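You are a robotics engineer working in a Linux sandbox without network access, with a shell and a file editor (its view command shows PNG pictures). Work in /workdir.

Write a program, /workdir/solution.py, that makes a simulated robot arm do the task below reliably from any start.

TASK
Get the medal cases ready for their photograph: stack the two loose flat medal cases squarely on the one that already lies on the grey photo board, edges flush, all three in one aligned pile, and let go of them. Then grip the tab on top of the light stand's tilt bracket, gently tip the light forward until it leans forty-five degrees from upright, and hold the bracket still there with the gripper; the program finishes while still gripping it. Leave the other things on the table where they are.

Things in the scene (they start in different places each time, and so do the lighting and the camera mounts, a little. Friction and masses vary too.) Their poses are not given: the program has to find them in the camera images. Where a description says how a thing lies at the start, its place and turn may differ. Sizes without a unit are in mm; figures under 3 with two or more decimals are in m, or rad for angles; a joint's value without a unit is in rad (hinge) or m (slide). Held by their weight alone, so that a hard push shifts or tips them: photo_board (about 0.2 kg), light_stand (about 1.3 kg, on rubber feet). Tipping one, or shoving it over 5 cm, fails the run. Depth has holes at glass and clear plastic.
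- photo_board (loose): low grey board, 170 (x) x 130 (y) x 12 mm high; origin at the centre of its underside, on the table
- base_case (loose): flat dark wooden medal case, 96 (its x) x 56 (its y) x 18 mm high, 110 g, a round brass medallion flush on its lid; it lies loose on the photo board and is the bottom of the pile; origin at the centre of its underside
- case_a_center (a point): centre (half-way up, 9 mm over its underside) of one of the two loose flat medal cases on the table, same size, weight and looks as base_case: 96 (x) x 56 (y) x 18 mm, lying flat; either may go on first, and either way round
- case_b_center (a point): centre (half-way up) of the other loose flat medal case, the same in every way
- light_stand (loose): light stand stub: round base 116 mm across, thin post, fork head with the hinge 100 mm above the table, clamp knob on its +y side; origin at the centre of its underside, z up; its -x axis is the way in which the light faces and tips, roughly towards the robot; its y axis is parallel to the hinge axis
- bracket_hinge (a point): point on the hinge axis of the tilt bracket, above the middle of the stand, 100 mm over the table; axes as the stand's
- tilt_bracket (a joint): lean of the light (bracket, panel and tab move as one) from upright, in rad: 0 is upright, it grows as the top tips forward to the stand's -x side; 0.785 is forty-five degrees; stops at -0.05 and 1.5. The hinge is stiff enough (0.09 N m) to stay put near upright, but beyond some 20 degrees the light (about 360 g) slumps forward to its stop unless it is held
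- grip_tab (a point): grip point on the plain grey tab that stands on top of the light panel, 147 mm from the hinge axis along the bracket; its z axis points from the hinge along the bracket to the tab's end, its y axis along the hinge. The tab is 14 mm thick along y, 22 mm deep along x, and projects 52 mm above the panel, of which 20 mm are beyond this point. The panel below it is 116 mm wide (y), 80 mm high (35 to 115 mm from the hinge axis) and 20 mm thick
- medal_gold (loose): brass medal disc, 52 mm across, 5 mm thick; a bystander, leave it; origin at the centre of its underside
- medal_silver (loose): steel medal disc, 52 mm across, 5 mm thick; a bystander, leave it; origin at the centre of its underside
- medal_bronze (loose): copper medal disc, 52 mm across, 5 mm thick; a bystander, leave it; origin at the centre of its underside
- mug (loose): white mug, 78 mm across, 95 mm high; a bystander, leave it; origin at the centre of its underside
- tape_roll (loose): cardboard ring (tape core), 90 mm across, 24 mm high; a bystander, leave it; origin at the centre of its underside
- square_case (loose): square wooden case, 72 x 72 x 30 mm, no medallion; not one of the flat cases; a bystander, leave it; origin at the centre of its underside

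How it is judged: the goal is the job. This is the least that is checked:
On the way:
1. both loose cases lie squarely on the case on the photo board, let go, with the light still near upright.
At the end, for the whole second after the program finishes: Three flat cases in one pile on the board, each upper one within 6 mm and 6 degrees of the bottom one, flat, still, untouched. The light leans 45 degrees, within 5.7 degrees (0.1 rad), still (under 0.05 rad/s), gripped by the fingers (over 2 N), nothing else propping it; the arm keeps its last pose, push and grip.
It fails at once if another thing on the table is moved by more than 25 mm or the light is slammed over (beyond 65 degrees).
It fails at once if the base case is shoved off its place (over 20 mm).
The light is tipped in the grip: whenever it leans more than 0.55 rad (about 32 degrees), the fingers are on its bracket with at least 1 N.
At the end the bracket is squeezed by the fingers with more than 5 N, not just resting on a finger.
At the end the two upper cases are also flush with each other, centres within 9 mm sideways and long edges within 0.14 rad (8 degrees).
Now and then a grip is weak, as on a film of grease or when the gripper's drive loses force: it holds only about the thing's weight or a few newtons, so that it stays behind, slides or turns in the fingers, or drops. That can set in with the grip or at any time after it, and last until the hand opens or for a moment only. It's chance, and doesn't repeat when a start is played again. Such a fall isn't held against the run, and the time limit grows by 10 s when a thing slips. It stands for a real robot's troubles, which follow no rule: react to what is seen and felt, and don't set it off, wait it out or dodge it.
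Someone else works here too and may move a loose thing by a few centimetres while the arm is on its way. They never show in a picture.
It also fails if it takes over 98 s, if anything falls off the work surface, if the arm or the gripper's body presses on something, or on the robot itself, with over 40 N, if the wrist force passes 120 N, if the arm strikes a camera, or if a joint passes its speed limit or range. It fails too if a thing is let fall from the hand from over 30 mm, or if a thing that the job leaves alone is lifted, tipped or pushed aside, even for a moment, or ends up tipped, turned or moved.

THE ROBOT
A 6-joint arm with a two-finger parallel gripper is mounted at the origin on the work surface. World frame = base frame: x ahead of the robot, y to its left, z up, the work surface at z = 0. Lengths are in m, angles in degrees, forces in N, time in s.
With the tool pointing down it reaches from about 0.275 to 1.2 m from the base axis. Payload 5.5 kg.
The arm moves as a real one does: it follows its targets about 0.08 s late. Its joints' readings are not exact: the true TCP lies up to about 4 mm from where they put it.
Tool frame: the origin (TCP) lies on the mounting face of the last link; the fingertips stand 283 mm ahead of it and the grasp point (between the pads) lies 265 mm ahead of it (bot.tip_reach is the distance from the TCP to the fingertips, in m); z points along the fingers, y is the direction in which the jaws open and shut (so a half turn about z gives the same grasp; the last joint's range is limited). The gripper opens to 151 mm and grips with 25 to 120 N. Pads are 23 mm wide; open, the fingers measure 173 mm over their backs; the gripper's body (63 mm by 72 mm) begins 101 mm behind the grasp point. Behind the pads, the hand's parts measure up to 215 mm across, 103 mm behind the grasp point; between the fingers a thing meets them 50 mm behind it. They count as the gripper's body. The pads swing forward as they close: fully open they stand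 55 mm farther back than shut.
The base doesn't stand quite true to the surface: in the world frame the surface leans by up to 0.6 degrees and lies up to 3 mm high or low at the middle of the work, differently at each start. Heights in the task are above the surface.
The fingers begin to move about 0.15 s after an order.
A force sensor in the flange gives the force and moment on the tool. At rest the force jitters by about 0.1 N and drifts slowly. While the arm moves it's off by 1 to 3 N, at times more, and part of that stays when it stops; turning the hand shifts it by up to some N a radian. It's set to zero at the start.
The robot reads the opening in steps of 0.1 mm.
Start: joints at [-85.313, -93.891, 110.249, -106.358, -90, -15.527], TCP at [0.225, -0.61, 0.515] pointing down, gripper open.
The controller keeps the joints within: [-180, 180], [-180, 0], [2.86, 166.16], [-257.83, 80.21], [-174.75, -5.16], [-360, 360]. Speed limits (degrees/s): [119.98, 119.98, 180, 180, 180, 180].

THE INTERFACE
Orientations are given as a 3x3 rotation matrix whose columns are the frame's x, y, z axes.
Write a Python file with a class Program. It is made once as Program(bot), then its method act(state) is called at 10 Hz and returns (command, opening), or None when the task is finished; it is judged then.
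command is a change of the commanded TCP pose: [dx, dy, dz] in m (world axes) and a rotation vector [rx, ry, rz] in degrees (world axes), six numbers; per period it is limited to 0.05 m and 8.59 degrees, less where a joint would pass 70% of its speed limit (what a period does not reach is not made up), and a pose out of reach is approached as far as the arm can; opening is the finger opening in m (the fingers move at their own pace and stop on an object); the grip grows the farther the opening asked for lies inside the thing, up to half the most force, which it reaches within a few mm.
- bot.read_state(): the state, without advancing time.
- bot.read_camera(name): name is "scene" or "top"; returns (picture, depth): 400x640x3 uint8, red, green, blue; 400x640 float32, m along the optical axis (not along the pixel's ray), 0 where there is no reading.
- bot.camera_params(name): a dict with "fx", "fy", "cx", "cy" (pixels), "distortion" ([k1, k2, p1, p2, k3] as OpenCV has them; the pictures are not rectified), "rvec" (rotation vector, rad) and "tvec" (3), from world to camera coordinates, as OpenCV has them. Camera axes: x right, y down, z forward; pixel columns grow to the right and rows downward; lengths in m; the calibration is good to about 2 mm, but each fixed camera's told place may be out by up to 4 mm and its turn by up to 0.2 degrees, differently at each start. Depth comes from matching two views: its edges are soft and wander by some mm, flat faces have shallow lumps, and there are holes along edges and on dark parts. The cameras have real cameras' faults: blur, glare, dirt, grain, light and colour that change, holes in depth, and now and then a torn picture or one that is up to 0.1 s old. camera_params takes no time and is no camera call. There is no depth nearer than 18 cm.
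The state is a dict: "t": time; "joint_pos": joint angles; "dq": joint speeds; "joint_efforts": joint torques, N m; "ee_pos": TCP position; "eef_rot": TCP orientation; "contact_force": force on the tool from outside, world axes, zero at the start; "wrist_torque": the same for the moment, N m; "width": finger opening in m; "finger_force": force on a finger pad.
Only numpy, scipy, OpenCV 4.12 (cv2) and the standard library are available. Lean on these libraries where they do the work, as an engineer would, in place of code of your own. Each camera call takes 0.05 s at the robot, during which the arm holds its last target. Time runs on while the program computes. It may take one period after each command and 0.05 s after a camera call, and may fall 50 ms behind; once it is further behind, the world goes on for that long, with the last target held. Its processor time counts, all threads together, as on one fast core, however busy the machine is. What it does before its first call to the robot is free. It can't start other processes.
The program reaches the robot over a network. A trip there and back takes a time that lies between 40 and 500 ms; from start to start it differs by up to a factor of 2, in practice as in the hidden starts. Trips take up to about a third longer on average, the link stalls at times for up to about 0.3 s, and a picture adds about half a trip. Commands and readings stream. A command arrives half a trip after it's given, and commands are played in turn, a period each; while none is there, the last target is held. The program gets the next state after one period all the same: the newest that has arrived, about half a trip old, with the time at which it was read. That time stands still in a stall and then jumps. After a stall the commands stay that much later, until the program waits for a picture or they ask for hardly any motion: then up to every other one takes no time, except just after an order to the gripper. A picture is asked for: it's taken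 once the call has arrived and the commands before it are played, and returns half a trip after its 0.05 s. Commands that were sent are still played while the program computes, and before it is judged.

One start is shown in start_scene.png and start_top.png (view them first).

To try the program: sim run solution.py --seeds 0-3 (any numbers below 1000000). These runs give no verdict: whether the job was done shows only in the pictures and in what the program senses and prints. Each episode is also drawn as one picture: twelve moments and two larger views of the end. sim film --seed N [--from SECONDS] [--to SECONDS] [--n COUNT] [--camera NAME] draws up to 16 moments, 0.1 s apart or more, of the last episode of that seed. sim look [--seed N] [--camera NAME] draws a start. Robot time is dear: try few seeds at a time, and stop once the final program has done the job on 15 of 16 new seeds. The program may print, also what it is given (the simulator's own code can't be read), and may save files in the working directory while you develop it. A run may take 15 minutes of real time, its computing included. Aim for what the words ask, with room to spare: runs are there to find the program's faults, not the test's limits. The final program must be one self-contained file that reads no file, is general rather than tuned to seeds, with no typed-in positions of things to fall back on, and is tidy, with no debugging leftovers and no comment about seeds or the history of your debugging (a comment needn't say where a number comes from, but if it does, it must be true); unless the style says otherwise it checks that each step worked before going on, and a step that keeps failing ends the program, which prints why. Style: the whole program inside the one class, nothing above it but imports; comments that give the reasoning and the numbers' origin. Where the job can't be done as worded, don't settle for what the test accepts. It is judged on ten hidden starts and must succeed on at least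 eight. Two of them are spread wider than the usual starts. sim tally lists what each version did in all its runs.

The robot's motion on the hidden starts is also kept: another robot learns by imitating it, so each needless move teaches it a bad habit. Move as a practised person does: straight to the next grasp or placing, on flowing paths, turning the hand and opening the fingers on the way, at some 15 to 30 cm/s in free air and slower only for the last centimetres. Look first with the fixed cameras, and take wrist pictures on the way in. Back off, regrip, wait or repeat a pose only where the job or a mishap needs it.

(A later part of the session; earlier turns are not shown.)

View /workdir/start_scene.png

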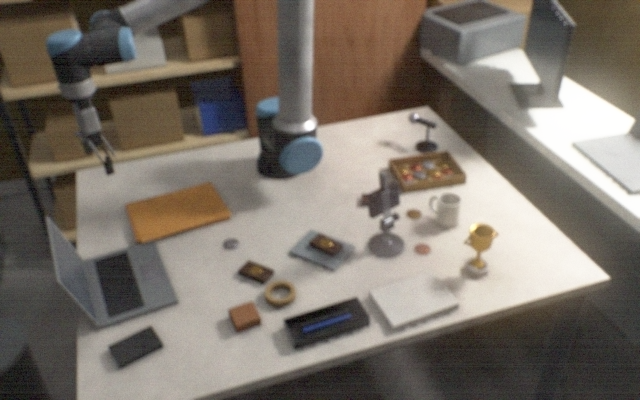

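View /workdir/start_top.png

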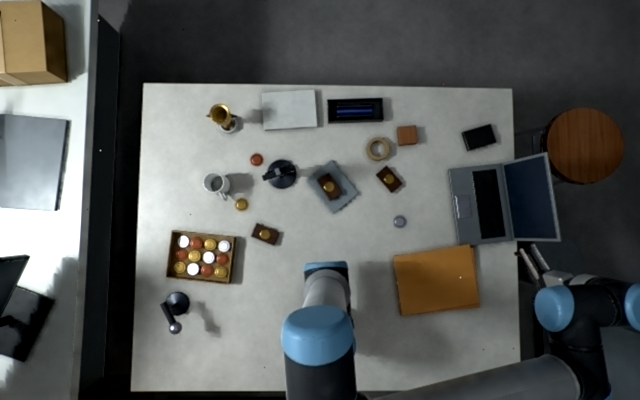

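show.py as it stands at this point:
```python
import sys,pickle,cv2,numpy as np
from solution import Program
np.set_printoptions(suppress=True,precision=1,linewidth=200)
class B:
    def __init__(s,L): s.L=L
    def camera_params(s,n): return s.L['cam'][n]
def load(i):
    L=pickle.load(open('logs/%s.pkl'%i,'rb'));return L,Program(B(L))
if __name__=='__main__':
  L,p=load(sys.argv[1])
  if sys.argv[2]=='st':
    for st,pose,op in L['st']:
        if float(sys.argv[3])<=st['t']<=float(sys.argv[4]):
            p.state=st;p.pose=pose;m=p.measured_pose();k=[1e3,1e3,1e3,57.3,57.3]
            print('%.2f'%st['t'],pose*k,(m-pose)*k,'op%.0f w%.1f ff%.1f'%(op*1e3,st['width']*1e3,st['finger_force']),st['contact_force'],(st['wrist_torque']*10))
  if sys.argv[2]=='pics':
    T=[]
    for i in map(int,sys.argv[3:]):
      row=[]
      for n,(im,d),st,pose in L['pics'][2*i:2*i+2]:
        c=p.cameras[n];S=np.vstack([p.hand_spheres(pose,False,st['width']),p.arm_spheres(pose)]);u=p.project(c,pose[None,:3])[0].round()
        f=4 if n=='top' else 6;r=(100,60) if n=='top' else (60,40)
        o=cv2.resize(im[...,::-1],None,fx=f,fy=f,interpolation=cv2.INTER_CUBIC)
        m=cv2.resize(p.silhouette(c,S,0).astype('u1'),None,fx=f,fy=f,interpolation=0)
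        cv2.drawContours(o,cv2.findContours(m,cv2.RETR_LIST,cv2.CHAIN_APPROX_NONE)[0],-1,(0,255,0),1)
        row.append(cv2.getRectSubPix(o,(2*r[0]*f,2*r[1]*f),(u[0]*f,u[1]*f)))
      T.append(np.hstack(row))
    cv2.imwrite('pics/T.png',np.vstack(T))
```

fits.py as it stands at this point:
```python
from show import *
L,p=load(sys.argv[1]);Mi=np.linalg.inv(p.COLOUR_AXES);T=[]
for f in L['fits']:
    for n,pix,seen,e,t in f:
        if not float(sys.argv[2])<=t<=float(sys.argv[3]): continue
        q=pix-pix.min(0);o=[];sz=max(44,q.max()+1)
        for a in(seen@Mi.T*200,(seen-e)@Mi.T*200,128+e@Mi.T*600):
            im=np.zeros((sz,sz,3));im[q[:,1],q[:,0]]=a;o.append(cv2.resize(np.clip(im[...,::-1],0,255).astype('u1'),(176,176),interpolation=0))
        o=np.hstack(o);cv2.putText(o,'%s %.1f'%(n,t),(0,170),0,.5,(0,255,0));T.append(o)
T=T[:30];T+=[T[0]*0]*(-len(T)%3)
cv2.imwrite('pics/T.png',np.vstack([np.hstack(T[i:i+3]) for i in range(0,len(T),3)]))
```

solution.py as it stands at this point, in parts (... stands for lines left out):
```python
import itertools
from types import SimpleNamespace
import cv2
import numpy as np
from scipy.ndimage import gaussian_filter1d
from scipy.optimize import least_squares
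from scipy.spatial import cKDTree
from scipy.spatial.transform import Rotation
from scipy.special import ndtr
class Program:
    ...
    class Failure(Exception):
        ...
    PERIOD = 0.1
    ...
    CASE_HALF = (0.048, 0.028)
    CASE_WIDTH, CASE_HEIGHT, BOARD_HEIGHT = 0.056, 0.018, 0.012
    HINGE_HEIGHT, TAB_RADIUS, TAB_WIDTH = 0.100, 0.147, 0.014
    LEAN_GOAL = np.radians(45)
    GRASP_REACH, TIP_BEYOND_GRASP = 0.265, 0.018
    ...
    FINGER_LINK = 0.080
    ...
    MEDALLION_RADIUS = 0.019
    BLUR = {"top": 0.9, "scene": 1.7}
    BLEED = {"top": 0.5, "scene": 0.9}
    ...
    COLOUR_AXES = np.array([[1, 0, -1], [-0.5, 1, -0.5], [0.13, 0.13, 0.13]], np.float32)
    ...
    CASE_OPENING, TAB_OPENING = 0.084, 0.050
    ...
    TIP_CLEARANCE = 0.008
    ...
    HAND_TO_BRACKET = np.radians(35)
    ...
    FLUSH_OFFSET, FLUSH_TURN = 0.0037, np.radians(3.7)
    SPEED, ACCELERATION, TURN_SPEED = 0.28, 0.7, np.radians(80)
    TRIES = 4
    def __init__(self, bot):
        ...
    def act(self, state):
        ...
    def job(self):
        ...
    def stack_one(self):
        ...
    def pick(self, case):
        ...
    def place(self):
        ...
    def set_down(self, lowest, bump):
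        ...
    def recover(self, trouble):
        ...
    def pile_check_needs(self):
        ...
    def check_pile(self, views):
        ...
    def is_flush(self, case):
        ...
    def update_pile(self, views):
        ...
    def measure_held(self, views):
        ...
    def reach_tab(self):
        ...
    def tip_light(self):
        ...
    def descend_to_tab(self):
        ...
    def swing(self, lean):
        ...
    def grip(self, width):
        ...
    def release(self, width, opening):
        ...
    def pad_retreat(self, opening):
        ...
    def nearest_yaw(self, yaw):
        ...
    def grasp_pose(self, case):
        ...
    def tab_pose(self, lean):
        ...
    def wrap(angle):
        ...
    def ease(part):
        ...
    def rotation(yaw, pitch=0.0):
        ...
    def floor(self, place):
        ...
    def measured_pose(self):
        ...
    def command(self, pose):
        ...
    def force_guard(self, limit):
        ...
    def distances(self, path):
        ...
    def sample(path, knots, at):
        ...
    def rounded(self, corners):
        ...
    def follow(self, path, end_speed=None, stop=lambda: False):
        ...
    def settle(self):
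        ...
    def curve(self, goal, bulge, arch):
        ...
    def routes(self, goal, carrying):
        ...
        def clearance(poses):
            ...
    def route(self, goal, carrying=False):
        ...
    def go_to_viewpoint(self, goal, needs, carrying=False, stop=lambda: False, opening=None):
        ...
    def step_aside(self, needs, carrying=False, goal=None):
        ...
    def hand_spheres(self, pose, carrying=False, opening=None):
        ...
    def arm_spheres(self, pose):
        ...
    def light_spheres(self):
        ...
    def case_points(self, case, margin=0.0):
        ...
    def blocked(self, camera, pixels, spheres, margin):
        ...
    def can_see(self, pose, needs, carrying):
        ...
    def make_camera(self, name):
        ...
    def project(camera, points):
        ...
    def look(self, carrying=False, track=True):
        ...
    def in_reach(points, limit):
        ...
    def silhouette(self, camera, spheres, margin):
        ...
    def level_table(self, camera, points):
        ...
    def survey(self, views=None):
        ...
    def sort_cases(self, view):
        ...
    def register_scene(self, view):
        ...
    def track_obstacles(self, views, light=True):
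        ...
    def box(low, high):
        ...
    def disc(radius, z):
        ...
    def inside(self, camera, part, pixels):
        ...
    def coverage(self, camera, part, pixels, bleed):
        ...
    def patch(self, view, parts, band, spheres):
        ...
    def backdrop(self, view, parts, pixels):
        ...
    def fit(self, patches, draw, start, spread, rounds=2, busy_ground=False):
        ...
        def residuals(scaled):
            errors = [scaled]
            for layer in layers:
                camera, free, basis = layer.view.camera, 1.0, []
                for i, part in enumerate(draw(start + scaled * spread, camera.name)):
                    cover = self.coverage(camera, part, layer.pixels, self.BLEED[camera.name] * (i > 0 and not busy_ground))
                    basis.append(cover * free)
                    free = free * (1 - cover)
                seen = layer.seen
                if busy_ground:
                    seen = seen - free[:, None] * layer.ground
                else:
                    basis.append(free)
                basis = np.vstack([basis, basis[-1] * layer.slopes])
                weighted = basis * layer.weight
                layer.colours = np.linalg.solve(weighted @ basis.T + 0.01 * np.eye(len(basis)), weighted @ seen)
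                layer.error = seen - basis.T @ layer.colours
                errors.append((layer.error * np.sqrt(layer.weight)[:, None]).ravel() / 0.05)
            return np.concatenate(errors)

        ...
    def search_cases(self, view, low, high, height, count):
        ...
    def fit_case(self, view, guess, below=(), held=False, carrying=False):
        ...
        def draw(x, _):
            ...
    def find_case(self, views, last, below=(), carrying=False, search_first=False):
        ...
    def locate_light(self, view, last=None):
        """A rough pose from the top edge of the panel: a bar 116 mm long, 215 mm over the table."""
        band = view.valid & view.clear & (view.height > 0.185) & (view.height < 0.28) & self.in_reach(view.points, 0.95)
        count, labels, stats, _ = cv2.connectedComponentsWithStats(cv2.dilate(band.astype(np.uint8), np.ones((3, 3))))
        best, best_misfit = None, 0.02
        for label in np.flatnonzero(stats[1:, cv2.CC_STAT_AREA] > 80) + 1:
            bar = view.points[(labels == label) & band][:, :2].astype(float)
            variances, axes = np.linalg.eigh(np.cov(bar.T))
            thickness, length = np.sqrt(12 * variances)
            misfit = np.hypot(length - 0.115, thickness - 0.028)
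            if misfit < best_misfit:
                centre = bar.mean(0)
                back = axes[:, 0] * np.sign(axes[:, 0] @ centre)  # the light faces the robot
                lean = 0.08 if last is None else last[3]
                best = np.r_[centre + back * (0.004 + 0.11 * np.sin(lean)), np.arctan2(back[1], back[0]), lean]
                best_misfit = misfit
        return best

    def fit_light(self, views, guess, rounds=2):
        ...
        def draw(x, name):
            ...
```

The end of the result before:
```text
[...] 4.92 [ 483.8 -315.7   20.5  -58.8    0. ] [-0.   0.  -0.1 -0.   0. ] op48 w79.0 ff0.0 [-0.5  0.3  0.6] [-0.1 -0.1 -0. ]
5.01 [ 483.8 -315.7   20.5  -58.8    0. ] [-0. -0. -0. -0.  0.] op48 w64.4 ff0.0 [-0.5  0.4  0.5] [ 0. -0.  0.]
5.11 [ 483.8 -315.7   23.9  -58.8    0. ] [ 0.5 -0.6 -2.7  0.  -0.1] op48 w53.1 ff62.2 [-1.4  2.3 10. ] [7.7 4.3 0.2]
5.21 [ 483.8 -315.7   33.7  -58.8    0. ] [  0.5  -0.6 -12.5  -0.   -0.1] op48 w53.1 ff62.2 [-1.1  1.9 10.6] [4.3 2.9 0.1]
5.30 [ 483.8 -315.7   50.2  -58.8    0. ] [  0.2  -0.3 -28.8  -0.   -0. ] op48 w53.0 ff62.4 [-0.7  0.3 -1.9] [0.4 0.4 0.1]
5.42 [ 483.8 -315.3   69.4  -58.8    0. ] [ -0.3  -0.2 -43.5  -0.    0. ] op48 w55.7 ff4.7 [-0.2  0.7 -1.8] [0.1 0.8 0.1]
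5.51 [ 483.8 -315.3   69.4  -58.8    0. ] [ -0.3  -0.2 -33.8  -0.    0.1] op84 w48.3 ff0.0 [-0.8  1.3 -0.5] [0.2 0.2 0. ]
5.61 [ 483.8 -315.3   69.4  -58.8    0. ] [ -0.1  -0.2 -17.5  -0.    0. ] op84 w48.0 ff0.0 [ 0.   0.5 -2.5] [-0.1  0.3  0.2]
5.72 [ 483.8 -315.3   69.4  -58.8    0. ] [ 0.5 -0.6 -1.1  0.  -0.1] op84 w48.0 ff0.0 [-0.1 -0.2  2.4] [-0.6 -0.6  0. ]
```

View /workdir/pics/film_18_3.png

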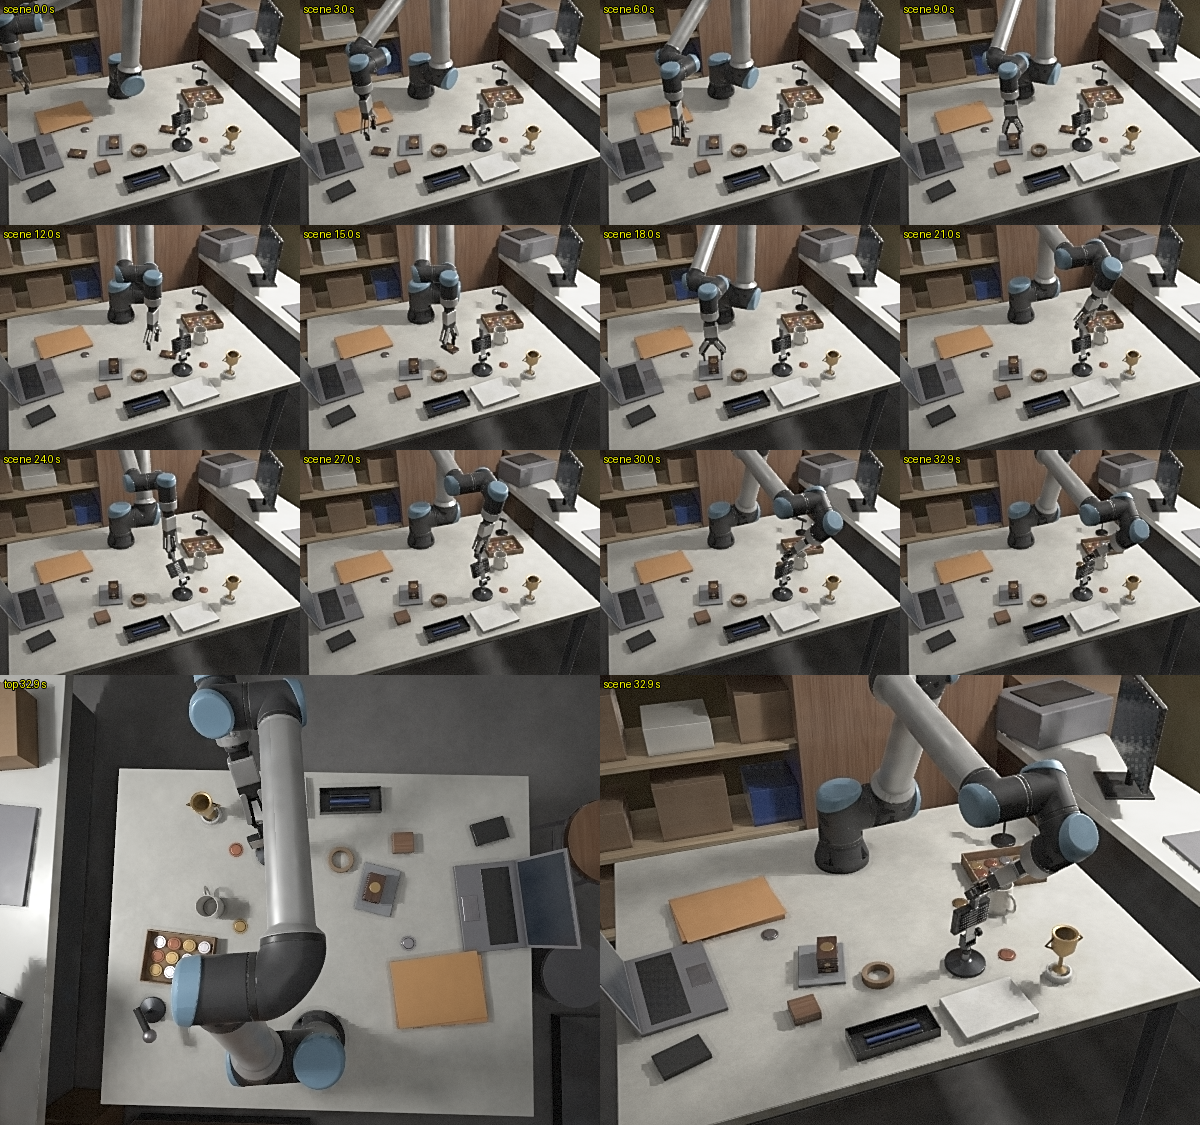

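```bash
cd /workdir; cat > hb.py <<'E'
from show import *
import glob
from multiprocessing import Pool
def setup(L,p,h,i=None):
    i=h['pic'] if i is None else i
    it=iter(L['pics'][2*i:2*i+2]);p.bot.read_camera=lambda n:next(it)[1];p.bot.read_state=lambda:L['pics'][2*i+1][2]
    p.table=h['table'];p.cameras['top'].centre=h['topc'];p.cameras['scene'].warp=h['warp'];p.light=h['light'];p.pose=L['pics'][2*i][3];p.bias=h['bias']
    return p.look(track=False)
def vis(p,l,sz=44):
    Mi=np.linalg.inv(p.COLOUR_AXES);q=(l.pixels-l.pixels.min(0)).astype(int);o=[];sz=max(sz,q.max()+1)
    for a in(l.seen@Mi.T*200,(l.seen-l.error)@Mi.T*200,128+l.error@Mi.T*600):
        im=np.zeros((sz,sz,3));im[q[:,1],q[:,0]]=a;o.append(cv2.resize(np.clip(im[...,::-1],0,255).astype('u1'),(176,176),interpolation=0))
    return np.hstack(o)
def sheet(T):
    T=T+[T[0]*0]*(-len(T)%3);cv2.imwrite('pics/T.png',np.vstack([np.hstack(T[i:i+3]) for i in range(0,len(T),3)]))
def cap(p,v,H=.435,r=.045):
    top=p.pose[:3]+p.rotation(*p.pose[3:])[:,2]*H
    draw=lambda x,_:[p.disc(x[2],0)+[x[0],x[1],top[2]]]
    x=np.r_[top[:2],r];c=v.camera
    for i in range(2):
        pix,_=p.patch(v,draw(x,0),4,np.empty((0,4)));uv=pix.astype(int);col=v.colour[uv[:,1],uv[:,0]]
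        from scipy.optimize import least_squares
        blue=-col[:,0]/(col[:,2]+.05);ref=np.median(blue[p.inside(c,draw(x,0)[0],pix).min(0)>4]);b=np.clip(blue/ref,0,1)
        x=least_squares(lambda x:p.coverage(c,draw(x,0)[0],pix,0)-b,x,x_scale=.002,loss='soft_l1',f_scale=.2).x
    return x-np.r_[top[:2],0]
if __name__=='__main__':
  for f in sorted(glob.glob('logs/*.pkl')):
    L,p=load(f[5:-4]);print(f)
    for h in L['held']:
        if 'res' not in h: continue
        t=h['res'][:2]-h['rel'][:2];yaw=h['rel'][3];n=np.array([-np.sin(yaw),np.cos(yaw)]);la=np.array([np.cos(h['held']['yaw']),np.sin(h['held']['yaw'])]);lb=np.array([n[1],-n[0]])
        ca=cap(p,setup(L,p,h,h['pic']-1)['top']);cb=cap(p,setup(L,p,h)['top'])
        pred=cb[:2]+lb*(la@(h['held']['picked']-ca[:2]))
        print(' truth',t*1e3,'scene err',(h['offset']-t)*1e3,'cap err',(pred-t)*1e3,'caps',ca*1e3,cb*1e3,'at',(L['pics'][2*h['pic']-2][3][:2]*1e3).round(),(h['pose'][:2]*1e3).round())
E
OMP_NUM_THREADS=1 python3 hb.py
```

```text
logs/11211.pkl
 truth [6.4 7.5] scene err [-2.1  3.7] cap err [ 4.2 -5.1] caps [-0.7  9.5 47.4] [ 5.1  5.1 49.8] at [ 589. -344.] [ 425. -311.]
 truth [4.9 4.5] scene err [ 1.4 -2. ] cap err [-3.1  7.1] caps [-2.9 -7.  47.2] [ 0.1 12.3 47.3] at [467. 266.] [ 418. -138.]
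logs/24264.pkl
 truth [1.5 2.4] scene err [1.  1.7] cap err [0.3 2. ] caps [-8.4  7.7 49. ] [-9.1  6.5 46.1] at [ 482. -320.] [ 482. -174.]
 truth [1.3 2.5] scene err [-0.9  1.1] cap err [-4.2  1.1] caps [-7.1 -0.2 46.9] [-10.8   5.1  47. ] at [342.  35.] [432. -21.]
logs/25064.pkl
 truth [-1.8  0.3] scene err [ 1.1 -0.1] cap err [-14.7   0.3] caps [-6.  12.8 49.9] [-5.9  9.8 47.4] at [ 578. -378.] [ 495. -243.]
 truth [1.2 2.9] scene err [-2.1 -1.3] cap err [-4.2 12. ] caps [-8.9 -0.3 47.4] [-9.3  9.3 46.7] at [470.  55.] [488. -90.]
logs/34166.pkl
 truth [-3.4  7.2] scene err [ 3.6 -1. ] cap err [-8.8  1.9] caps [-5.1 12.  52.4] [-11.2  10.3  46.4] at [ 439. -316.] [ 497. -166.]
 truth [-3.9  6.3] scene err [-0.6 -1.5] cap err [-10.8   6.2] caps [-9.4  6.5 48.1] [-13.5  14.   46.2] at [386.  47.] [507. -51.]
logs/34385.pkl
 truth [-1.9  3.4] scene err [0.3 1.8] cap err [14.1  6.3] caps [-21.8  17.7  68.9] [-2.5  6.8 47.6] at [ 568. -404.] [ 495. -178.]
 truth [0.  3.9] scene err [-1.2 -1.3] cap err [-7.9  2. ] caps [-1.1 -6.9 45.5] [-4.6  6.6 47.7] at [448. 353.] [459. -16.]
logs/48913.pkl
 truth [0.3 2.5] scene err [1.3 1.3] cap err [-8.8  4.2] caps [-6.1  7.8 50.3] [-8.8  6.6 46.8] at [ 480. -326.] [ 479. -161.]
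 truth [2.4 2.5] scene err [ 2.  -1.4] cap err [-3.9 -0.8] caps [-9.9 -3.8 45.2] [-8.7  0.9 45.2] at [471. 121.] [470. 120.]
logs/79897.pkl
 truth [-0.7  2.6] scene err [ 4.8 -0.1] cap err [-8.7  7.1] caps [-10.3   9.5  54.1] [-5.6  8.7 49.4] at [ 534. -392.] [ 486. -271.]
 truth [4.8 1.3] scene err [-0.5 -0. ] cap err [-6.4  4.4] caps [-8.7  2.1 47.8] [-8.7  7.4 48.3] at [511. -16.] [510. -96.]
logs/93325.pkl
 truth [0.5 4.1] scene err [3.8 1.1] cap err [ 2.1 -7.6] caps [-8.6 10.2 48. ] [-5.9  0.7 47.3] at [ 485. -219.] [438. -98.]
 truth [-0.3  4.6] scene err [-3.5  0.4] cap err [-16.8  -2.1] caps [ -8.1 -10.2  49.3] [-10.3  -0.8  48.8] at [374. 247.] [409. 148.]
```

```bash
cd /workdir; python3 - <<'E'
s=open('solution.py').read()
s=s.replace("self.BLEED[camera.name] * (i > 0 and not busy_ground))","self.BLEED[camera.name] * getattr(self,'bl',lambda i:i > 0 and not busy_ground)(i))")
open('sol_x.py','w').write(s)
E
cat > hb2.py <<'E'
from hb import *
import sol_x,show
show.Program=sol_x.Program
def body_parts(p,x,z):
    body=p.box((-.048,-.028,-.018),(.048,.028,0));R=p.rotation(x[2]).T
    return [s@R+[x[0],x[1],z] for s in(p.disc(.019,0),body[1::2],body)]
def free(p,v,g,o):
    sh=o['shadow']
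    def draw(x,_):
        P=body_parts(p,x,g[2])
        if sh: f=P[-1][::2];P.append(np.vstack([f,f+[x[3],x[4],0]]))
        return P
    x=np.r_[g[0],g[1],g[3],.001,-.008][:5 if sh else 3];p.bl=lambda i:i>0
    for it in range(2):
        pix,share=p.patch(v,draw(x,0)[2:3],4.5,np.vstack([v.robot,p.light_spheres()]))
        if share<.7: return None,None
        x,(l,)=p.fit([(v,pix)],draw,x,np.r_[.02,.02,.3,.02,.02][:len(x)],busy_ground=o['rb'])
    return x,l
def held(p,v,g,o):
    c=v.camera;side=np.sign((c.centre-g[:3])@p.rotation(g[3])[:,1])
    def draw(x,_):
        R=p.rotation(g[3]).T;P=body_parts(p,np.r_[x[:2],g[3]],g[2])
        F=[p.box((x[2]-.0115,s*.027,x[3]),(x[2]+.0115,s*o['ft'],.06))@R+[x[0],x[1],g[2]] for s in(side,-side)]
        return F[:1]+P+F[1:]
    x=np.r_[g[:2],0,-.010];p.bl=lambda i:i!=1
    for it in range(2):
        pix,share=p.patch(v,draw(x,0)[3:4],o['band'],p.light_spheres())
        x,(l,)=p.fit([(v,pix)],draw,x,np.r_[.02,.02,.005,.005],busy_ground=o['hb'])
    return x,l
def one(a):
    f,o=a;L,p=show.load(f[5:-4]);h=L['held'][0];p.BLEED=dict(p.BLEED,scene=o['bleed']);p.BLUR=dict(p.BLUR,scene=o['blur'])
    V=setup(L,p,h,0);p.light=None;p.light=p.locate_light(V['top']);p.pile=[];p.sort_cases(V['top']);A=[];S=[];yd=[]
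    for c in p.pile+p.loose:
        x,l=free(p,V['scene'],c,o)
        if x is not None: A.append([*c[:2],1]);S.append(x[:2]-c[:2]+np.r_[c[:2],1]@h['warp'][:,:2]);yd.append(x[2]-c[3])
    W=np.zeros((3,3));W[:,:2]=np.linalg.lstsq(np.vstack([A,np.diag([.075,.075,0])]),np.vstack([S,np.zeros((3,2))]),rcond=None)[0]
    E=[];T=[]
    for h in L['held']:
        if 'res' not in h: continue
        h=dict(h,warp=W);v=setup(L,p,h)['scene'];t=h['res'][:2]-h['rel'][:2];q=h['pose']
        x,l=held(p,v,np.r_[q[:2]+[0,.003],q[2]-h['held']['drop'],q[3]],o)
        d=h['rel'][3]-q[3];lq=p.rotation(q[3])[:2,0];lr=p.rotation(h['rel'][3])[:2,0]
        E.append(np.r_[x[:2]-q[:2]-x[2]*(lr-lq)-t,x[2:]]*1e3);T.append(vis(p,l))
    return E,T,yd
def run(o,show=False):
    r=P.map(one,[(f,o) for f in sorted(glob.glob('logs/*.pkl'))]);E=np.vstack([a[0] for a in r]);yd=np.hstack([a[2] for a in r])*57.3
    print(o,'mean',E.mean(0),'sd',E.std(0),'max',abs(E[:,:2]).max(0),'yaw',yd.std().round(2))
    if show: print(E.T);sheet(sum([a[1] for a in r],[]))
if __name__=='__main__':
  P=Pool(4);o=dict(shadow=1,rb=False,hb=True,ft=.039,band=4.5,bleed=.9,blur=1.7)
  run(o,True)
  for u in(dict(hb=False),dict(rb=True),dict(rb=True,shadow=0),dict(ft=.036),dict(ft=.042),dict(band=3),dict(bleed=.5),dict(blur=1.4)): run(dict(o,**u))
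E
OMP_NUM_THREADS=1 python3 hb2.py
```

View /workdir/pics/T.png

```text
multiprocessing.pool.RemoteTraceback: 
"""
Traceback (most recent call last):
  File "/workdir/hb2.py", line 32, in one
    V=setup(L,p,h,0);p.light=None;p.light=p.locate_light(V['top']);p.pile=[];p.sort_cases(V['top']);A=[];S=[];yd=[]
                                                                             ~~~~~~~~~~~~^^^^^^^^^^
  File "/workdir/sol_x.py", line 670, in sort_cases
    case = self.fit_case(view, guess)
  File "/workdir/sol_x.py", line 856, in fit_case
    spheres = [view.robot, self.light_spheres(), self.clutter]
                           ~~~~~~~~~~~~~~~~~~^^
  File "/workdir/sol_x.py", line 524, in light_spheres
    x, y, yaw, lean = self.light
    ^^^^^^^^^^^^^^^
TypeError: cannot unpack non-iterable NoneType object
"""

The above exception was the direct cause of the following exception:

Traceback (most recent call last):
  File "/workdir/hb2.py", line 51, in <module>
    run(o,True)
    ~~~^^^^^^^^
  File "/workdir/hb2.py", line 46, in run
    r=P.map(one,[(f,o) for f in sorted(glob.glob('logs/*.pkl'))]);E=np.vstack([a[0] for a in r]);yd=np.hstack([a[2] for a in r])*57.3
TypeError: cannot unpack non-iterable NoneType object
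```

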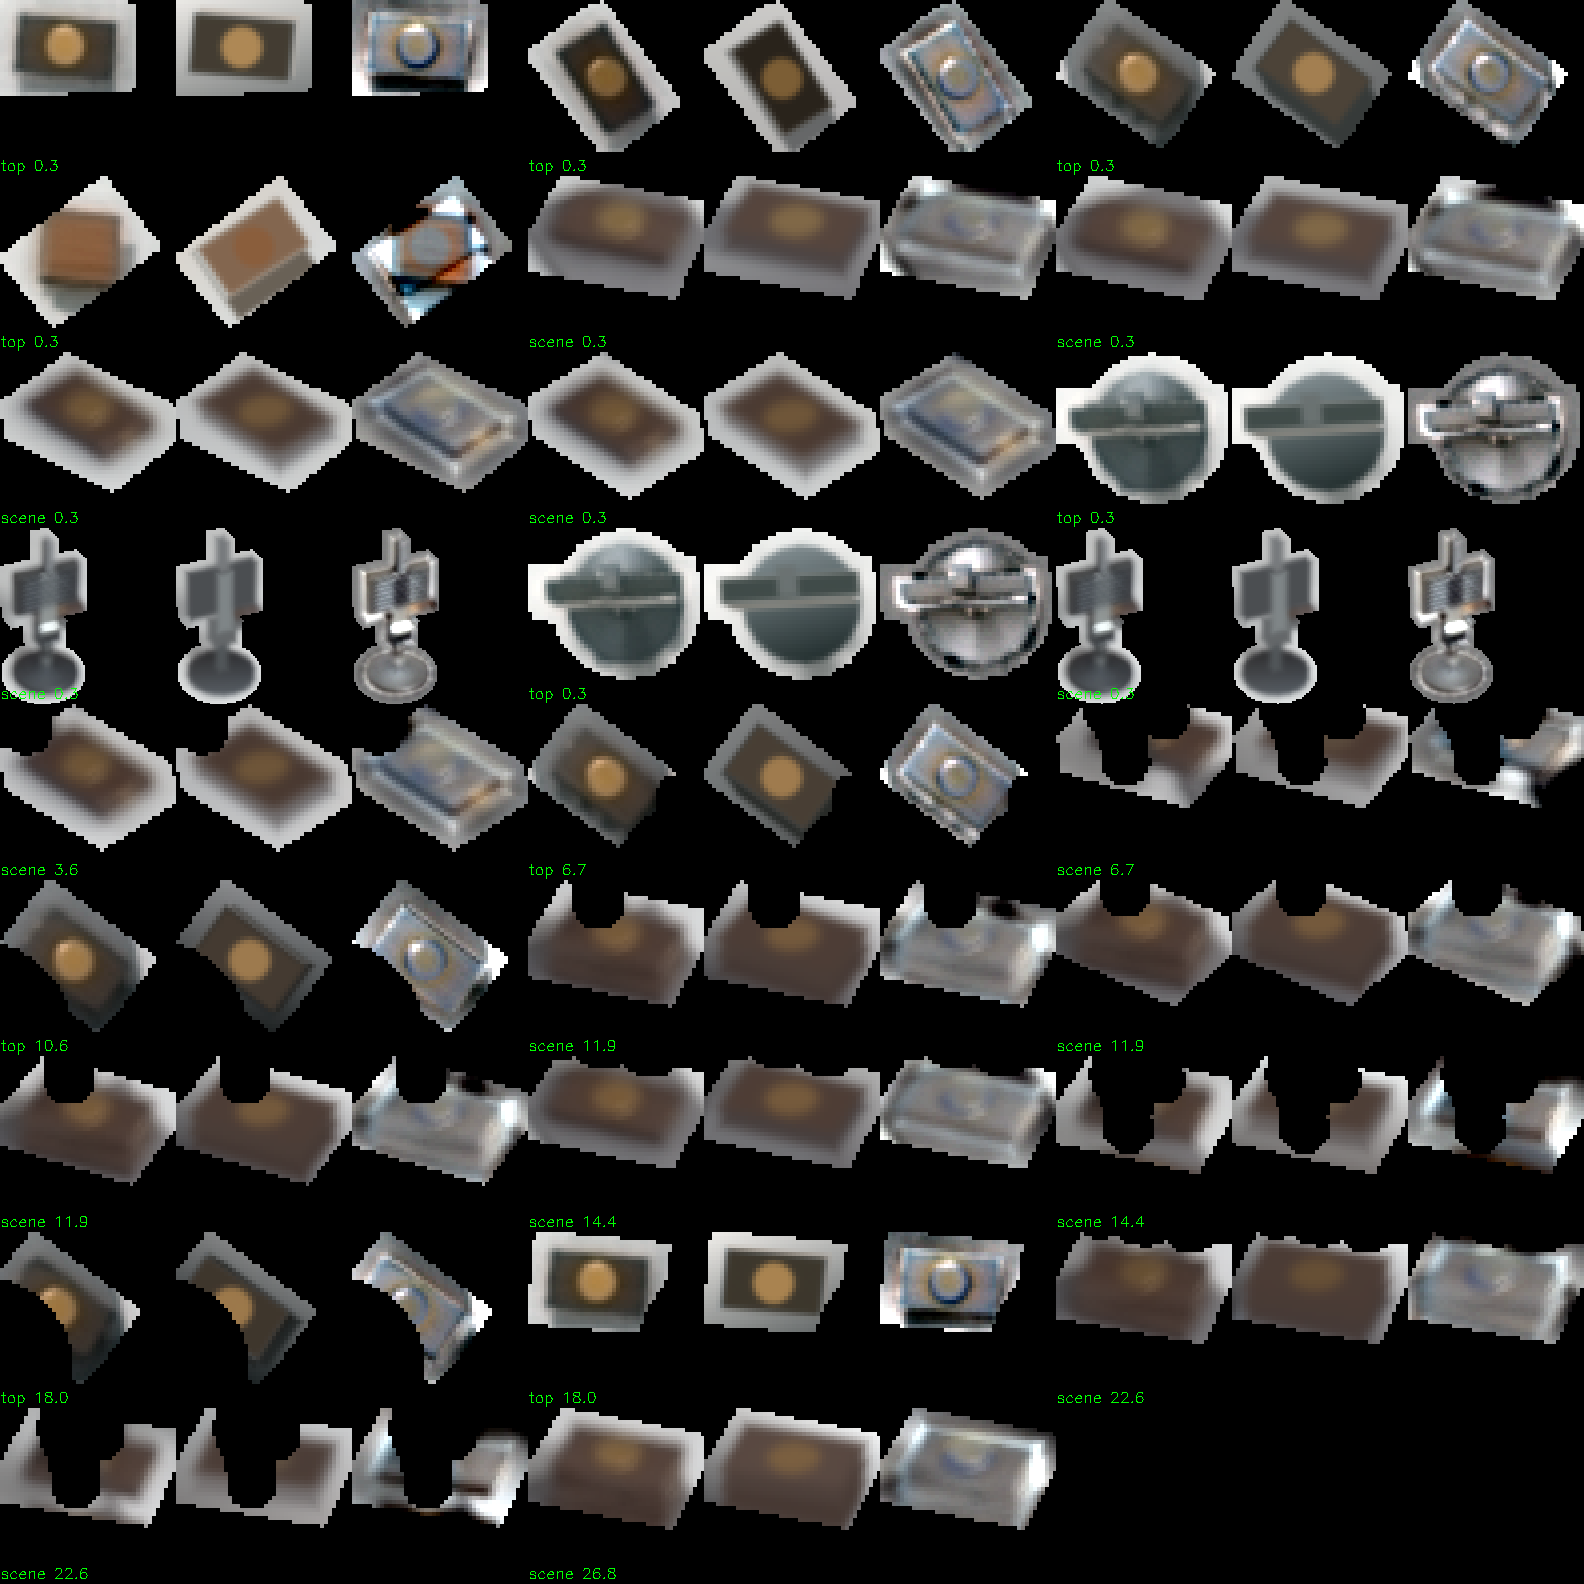

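```bash
cd /workdir; cat > r1.py <<'E'
from hb import *
for f in sorted(glob.glob('logs/*.pkl')):
    L,p=load(f[5:-4]);h=L['held'][0];view=setup(L,p,h,0)['top']
    band = view.valid & view.clear & (view.height > 0.185) & (view.height < 0.28) & p.in_reach(view.points, 0.95)
    count, labels, stats, _ = cv2.connectedComponentsWithStats(cv2.dilate(band.astype(np.uint8), np.ones((3, 3))))
    print(f,len(L['pics']),p.locate_light(view))
    for l in range(1,count):
        bar=view.points[(labels==l)&band][:,:2]
        if len(bar)>20: print('  ',len(bar),bar.mean(0)*1e3,np.sqrt(12*np.linalg.eigvalsh(np.cov(bar.T)))*1e3)
E
python3 r1.py
```

```text
logs/11211.pkl 16 None
   309 [ 464.1 -763.1] [ 15.6 236.8]
   31 [544.5 -31.9] [17.4 24.4]
   98 [530.8  27.4] [19.7 60.9]
logs/24264.pkl 18 [ 0.6  0.1 -0.5  0.1]
   201 [585.7  59.1] [ 20.6 102.9]
   387 [ 456.8 -759.7] [ 15.7 241.6]
logs/25064.pkl 14 [ 0.6  0.1 -0.2  0.1]
   221 [603.3 111.9] [25.1 96. ]
   328 [ 464.7 -761.1] [ 15.5 245.8]
logs/34166.pkl 14 [0.5 0.1 0.  0.1]
   365 [ 460.2 -753.9] [ 16.8 251.2]
   197 [528.8 121.1] [ 20.6 100.3]
logs/34385.pkl 14 [ 0.6  0.2 -0.2  0.1]
   246 [574.3 156.4] [ 23.8 108. ]
   334 [ 461.3 -763. ] [ 14.8 240.6]
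logs/48913.pkl 14 [ 0.7 -0.   0.4  0.1]
   137 [644.  -33.5] [20.7 97. ]
   373 [ 458.7 -763.1] [ 15.8 243.7]
logs/79897.pkl 14 [0.6 0.2 0.2 0.1]
   160 [626.5 165.4] [ 21.5 100.6]
   354 [ 461.5 -760.2] [ 14.5 251. ]
logs/93325.pkl 14 [ 0.6 -0.  -0.2  0.1]
   223 [623.2 -15.4] [24.3 95.8]
   278 [ 471.9 -763.8] [ 13.3 242.2]
```

```bash
cd /workdir; for f in solution.py sol_x.py; do sed -i 's/cv2.dilate(band.astype(np.uint8), np.ones((3, 3)))/cv2.dilate(band.astype(np.uint8), np.ones((7, 7)))/; s/length - 0.115, thickness - 0.028/length - 0.102, thickness - 0.022/; s/best, best_misfit = None, 0.02$/best, best_misfit = None, 0.03/; s/CC_STAT_AREA\] > 80/CC_STAT_AREA] > 200/' $f; done
cat > r1.py <<'E'
from hb import *
k=[1e3,1e3,57.3,57.3]
for f in sorted(glob.glob('logs/*.pkl')):
    L,p=load(f[5:-4]);h=L['held'][0];print(f,h['light']*k)
    for i in range(len(L['pics'])//2-1):
        V=setup(L,p,h,i);print('  ',[None if (a:=p.locate_light(v,h['light'])) is None else ((a-h['light'])*k)[:3].round() for v in V.values()])
E
python3 r1.py | sed 's/array//g'; OMP_NUM_THREADS=1 python3 hb2.py
```

View /workdir/pics/T.png

```text
logs/11211.pkl [552.6  10.1  14.1   6.8]
   [([-2.,  6., -3.]), ([  5.,   3., -10.])]
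   [([-0.,  4., -2.]), ([ 3.,  6., -4.])]
   [([-0.,  3., -1.]), ([ 5.,  3., -6.])]
   [([-3.,  5., -3.]), None]
   [([-3., 14., -3.]), ([ 1.,  6., -3.])]
   [([-2., 13.,  2.]), ([2., 7., 1.])]
   [([-1.,  6., -1.]), ([3., 3., 1.])]
logs/24264.pkl [595.4  55.8 -30.    2.3]
   [([-2., -1.,  3.]), None]
   [([-3., -1.,  1.]), ([ 5., -2., -4.])]
   [([-3., -3., -2.]), ([7., 0., 8.])]
   [([-2., -0.,  3.]), ([ 6., -3.,  2.])]
   [([-2.,  1.,  2.]), None]
   [([-2., -1.,  1.]), ([ 6., -1.,  2.])]
   [([-2.,  0.,  2.]), ([6., 2., 2.])]
   [([-4., -1.,  1.]), None]
logs/25064.pkl [610.9 108.3  -8.2   1. ]
   [([-2.,  2., -2.]), ([-199., -881.,  -74.])]
   [([-1., -1., -2.]), ([ 7., -4., -0.])]
   [([-1., -2., -1.]), ([ 9., -2.,  3.])]
   [([-3.,  1.,  0.]), ([11., 13.,  6.])]
   [([-2., -1., -1.]), ([ 9., -6., -1.])]
   [None, ([ 5., -1.,  8.])]
logs/34166.pkl [538.1 125.3   2.5   3.3]
   [([ 1., -4., -0.]), ([11., -9.,  6.])]
   [([ 2., -3., -2.]), ([12., -7.,  9.])]
   [([ 2., -3., -1.]), None]
   [([ 0., -3.,  2.]), ([10., -8., 10.])]
   [([ 1., -2., -1.]), ([10., -7., 11.])]
   [([ 1., -3., -1.]), None]
logs/34385.pkl [584.  154.1 -11.    2.3]
   [([-1.,  1., -1.]), None]
   [([-1.,  0., -0.]), ([-3.,  7.,  6.])]
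   [([-3., -2., -1.]), None]
   [([-1., -2., -2.]), ([ 0.,  2., -0.])]
   [([-0.,  1., -1.]), ([-3.,  4., 11.])]
   [None, ([-0.,  2.,  5.])]
logs/48913.pkl [669.2 -34.1  25.4   9.9]
   [([-4.,  9., -5.]), ([5., 3., 0.])]
   [([-2.,  4., -5.]), ([5., 4., 6.])]
   [([-6.,  4., -3.]), ([3., 4., 2.])]
   [([ 0.,  1., -3.]), ([7., 1., 2.])]
   [([ 1., -4., -1.]), ([7., 2., 3.])]
   [None, ([6., 2., 4.])]
logs/79897.pkl [652.7 170.6  15.5  11.3]
   [([-1., -0., -4.]), ([ 9., -2.,  4.])]
   [([-0., -4., -4.]), ([ 9., -2.,  5.])]
   [([-1.,  1., -3.]), ([ 8., -2.,  5.])]
   [([-0., -4., -5.]), ([ 6., -0.,  4.])]
   [([ 1., -5., -4.]), ([7., 0., 5.])]
   [None, ([ 8., -0.,  3.])]
logs/93325.pkl [633.2 -17.2 -12.5   3. ]
   [([-0., -0.,  1.]), None]
   [([-2., -0., -2.]), ([ 0., -3.,  0.])]
   [([ 0., -1., -0.]), ([ 1., -0.,  5.])]
   [([-1., -1., -3.]), ([ 3., -4.,  2.])]
   [([-1., -3., -2.]), ([ 3., -5., -1.])]
   [([-6., -2., -1.]), ([-0., -4., -3.])]
{'shadow': 1, 'rb': False, 'hb': True, 'ft': 0.039, 'band': 4.5, 'bleed': 0.9, 'blur': 1.7} mean [ 2.5 -1.   0.1 -3.3] sd [4.  2.4 5.5 5.9] max [16.2  9.7] yaw 0.99
[[ -3.4   2.1   2.5   1.3   3.5   0.1   3.3  16.2   1.3   0.3   1.4   2.6   5.1   1.1   2.5  -0.6]
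 [ -1.5  -0.8   1.9  -1.   -0.4  -1.3  -1.6  -9.7   0.1  -0.2   0.3   0.1   0.9  -1.6  -0.9  -0.8]
 [ -0.5  -4.1 -11.3  -4.3   0.1   1.4  -2.1  -4.2  11.2   4.9  -0.2   6.9  -3.3   8.9  -2.1   0. ]
 [-22.2  -2.6  -6.6  -1.7  -3.2  -4.   -7.4   6.6  -1.2  -2.3  -5.3  -1.8   3.   -2.3   0.1  -2.5]]
{'shadow': 1, 'rb': False, 'hb': False, 'ft': 0.039, 'band': 4.5, 'bleed': 0.9, 'blur': 1.7} mean [ 1.3 -0.7  1.7 -6.6] sd [2.  1.  6.2 3.8] max [4.8 2.3] yaw 0.99
{'shadow': 1, 'rb': True, 'hb': True, 'ft': 0.039, 'band': 4.5, 'bleed': 0.9, 'blur': 1.7} mean [ 2.4 -1.2  0.  -3.4] sd [4.1 2.4 5.6 6.1] max [16.4  9.9] yaw 0.59
{'shadow': 0, 'rb': True, 'hb': True, 'ft': 0.039, 'band': 4.5, 'bleed': 0.9, 'blur': 1.7} mean [ 2.2 -1.   0.2 -3.3] sd [4.  2.3 5.6 5.6] max [15.8  9.2] yaw 0.89
{'shadow': 1, 'rb': False, 'hb': True, 'ft': 0.036, 'band': 4.5, 'bleed': 0.9, 'blur': 1.7} mean [ 2.4 -1.3  0.9 -6. ] sd [4.  2.5 8.  6.5] max [16.3  9.7] yaw 0.99
{'shadow': 1, 'rb': False, 'hb': True, 'ft': 0.042, 'band': 4.5, 'bleed': 0.9, 'blur': 1.7} mean [ 2.4 -1.1  1.2 -0.3] sd [4.1 2.4 4.4 5.5] max [16.3  9.7] yaw 0.99
{'shadow': 1, 'rb': False, 'hb': True, 'ft': 0.039, 'band': 3, 'bleed': 0.9, 'blur': 1.7} mean [ 2.4 -1.1  0.3 -3.4] sd [4.  2.4 5.5 5. ] max [16.1  9.5] yaw 0.99
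{'shadow': 1, 'rb': False, 'hb': True, 'ft': 0.039, 'band': 4.5, 'bleed': 0.5, 'blur': 1.7} mean [ 4.  -1.2 -0.6 -0.5] sd [3.8 2.8 5.7 6. ] max [15.   8.9] yaw 0.96
{'shadow': 1, 'rb': False, 'hb': True, 'ft': 0.039, 'band': 4.5, 'bleed': 0.9, 'blur': 1.4} mean [ 2.  -1.1  0.3 -5.3] sd [4.2 2.4 4.8 5.5] max [16.4  9.9] yaw 0.74
```

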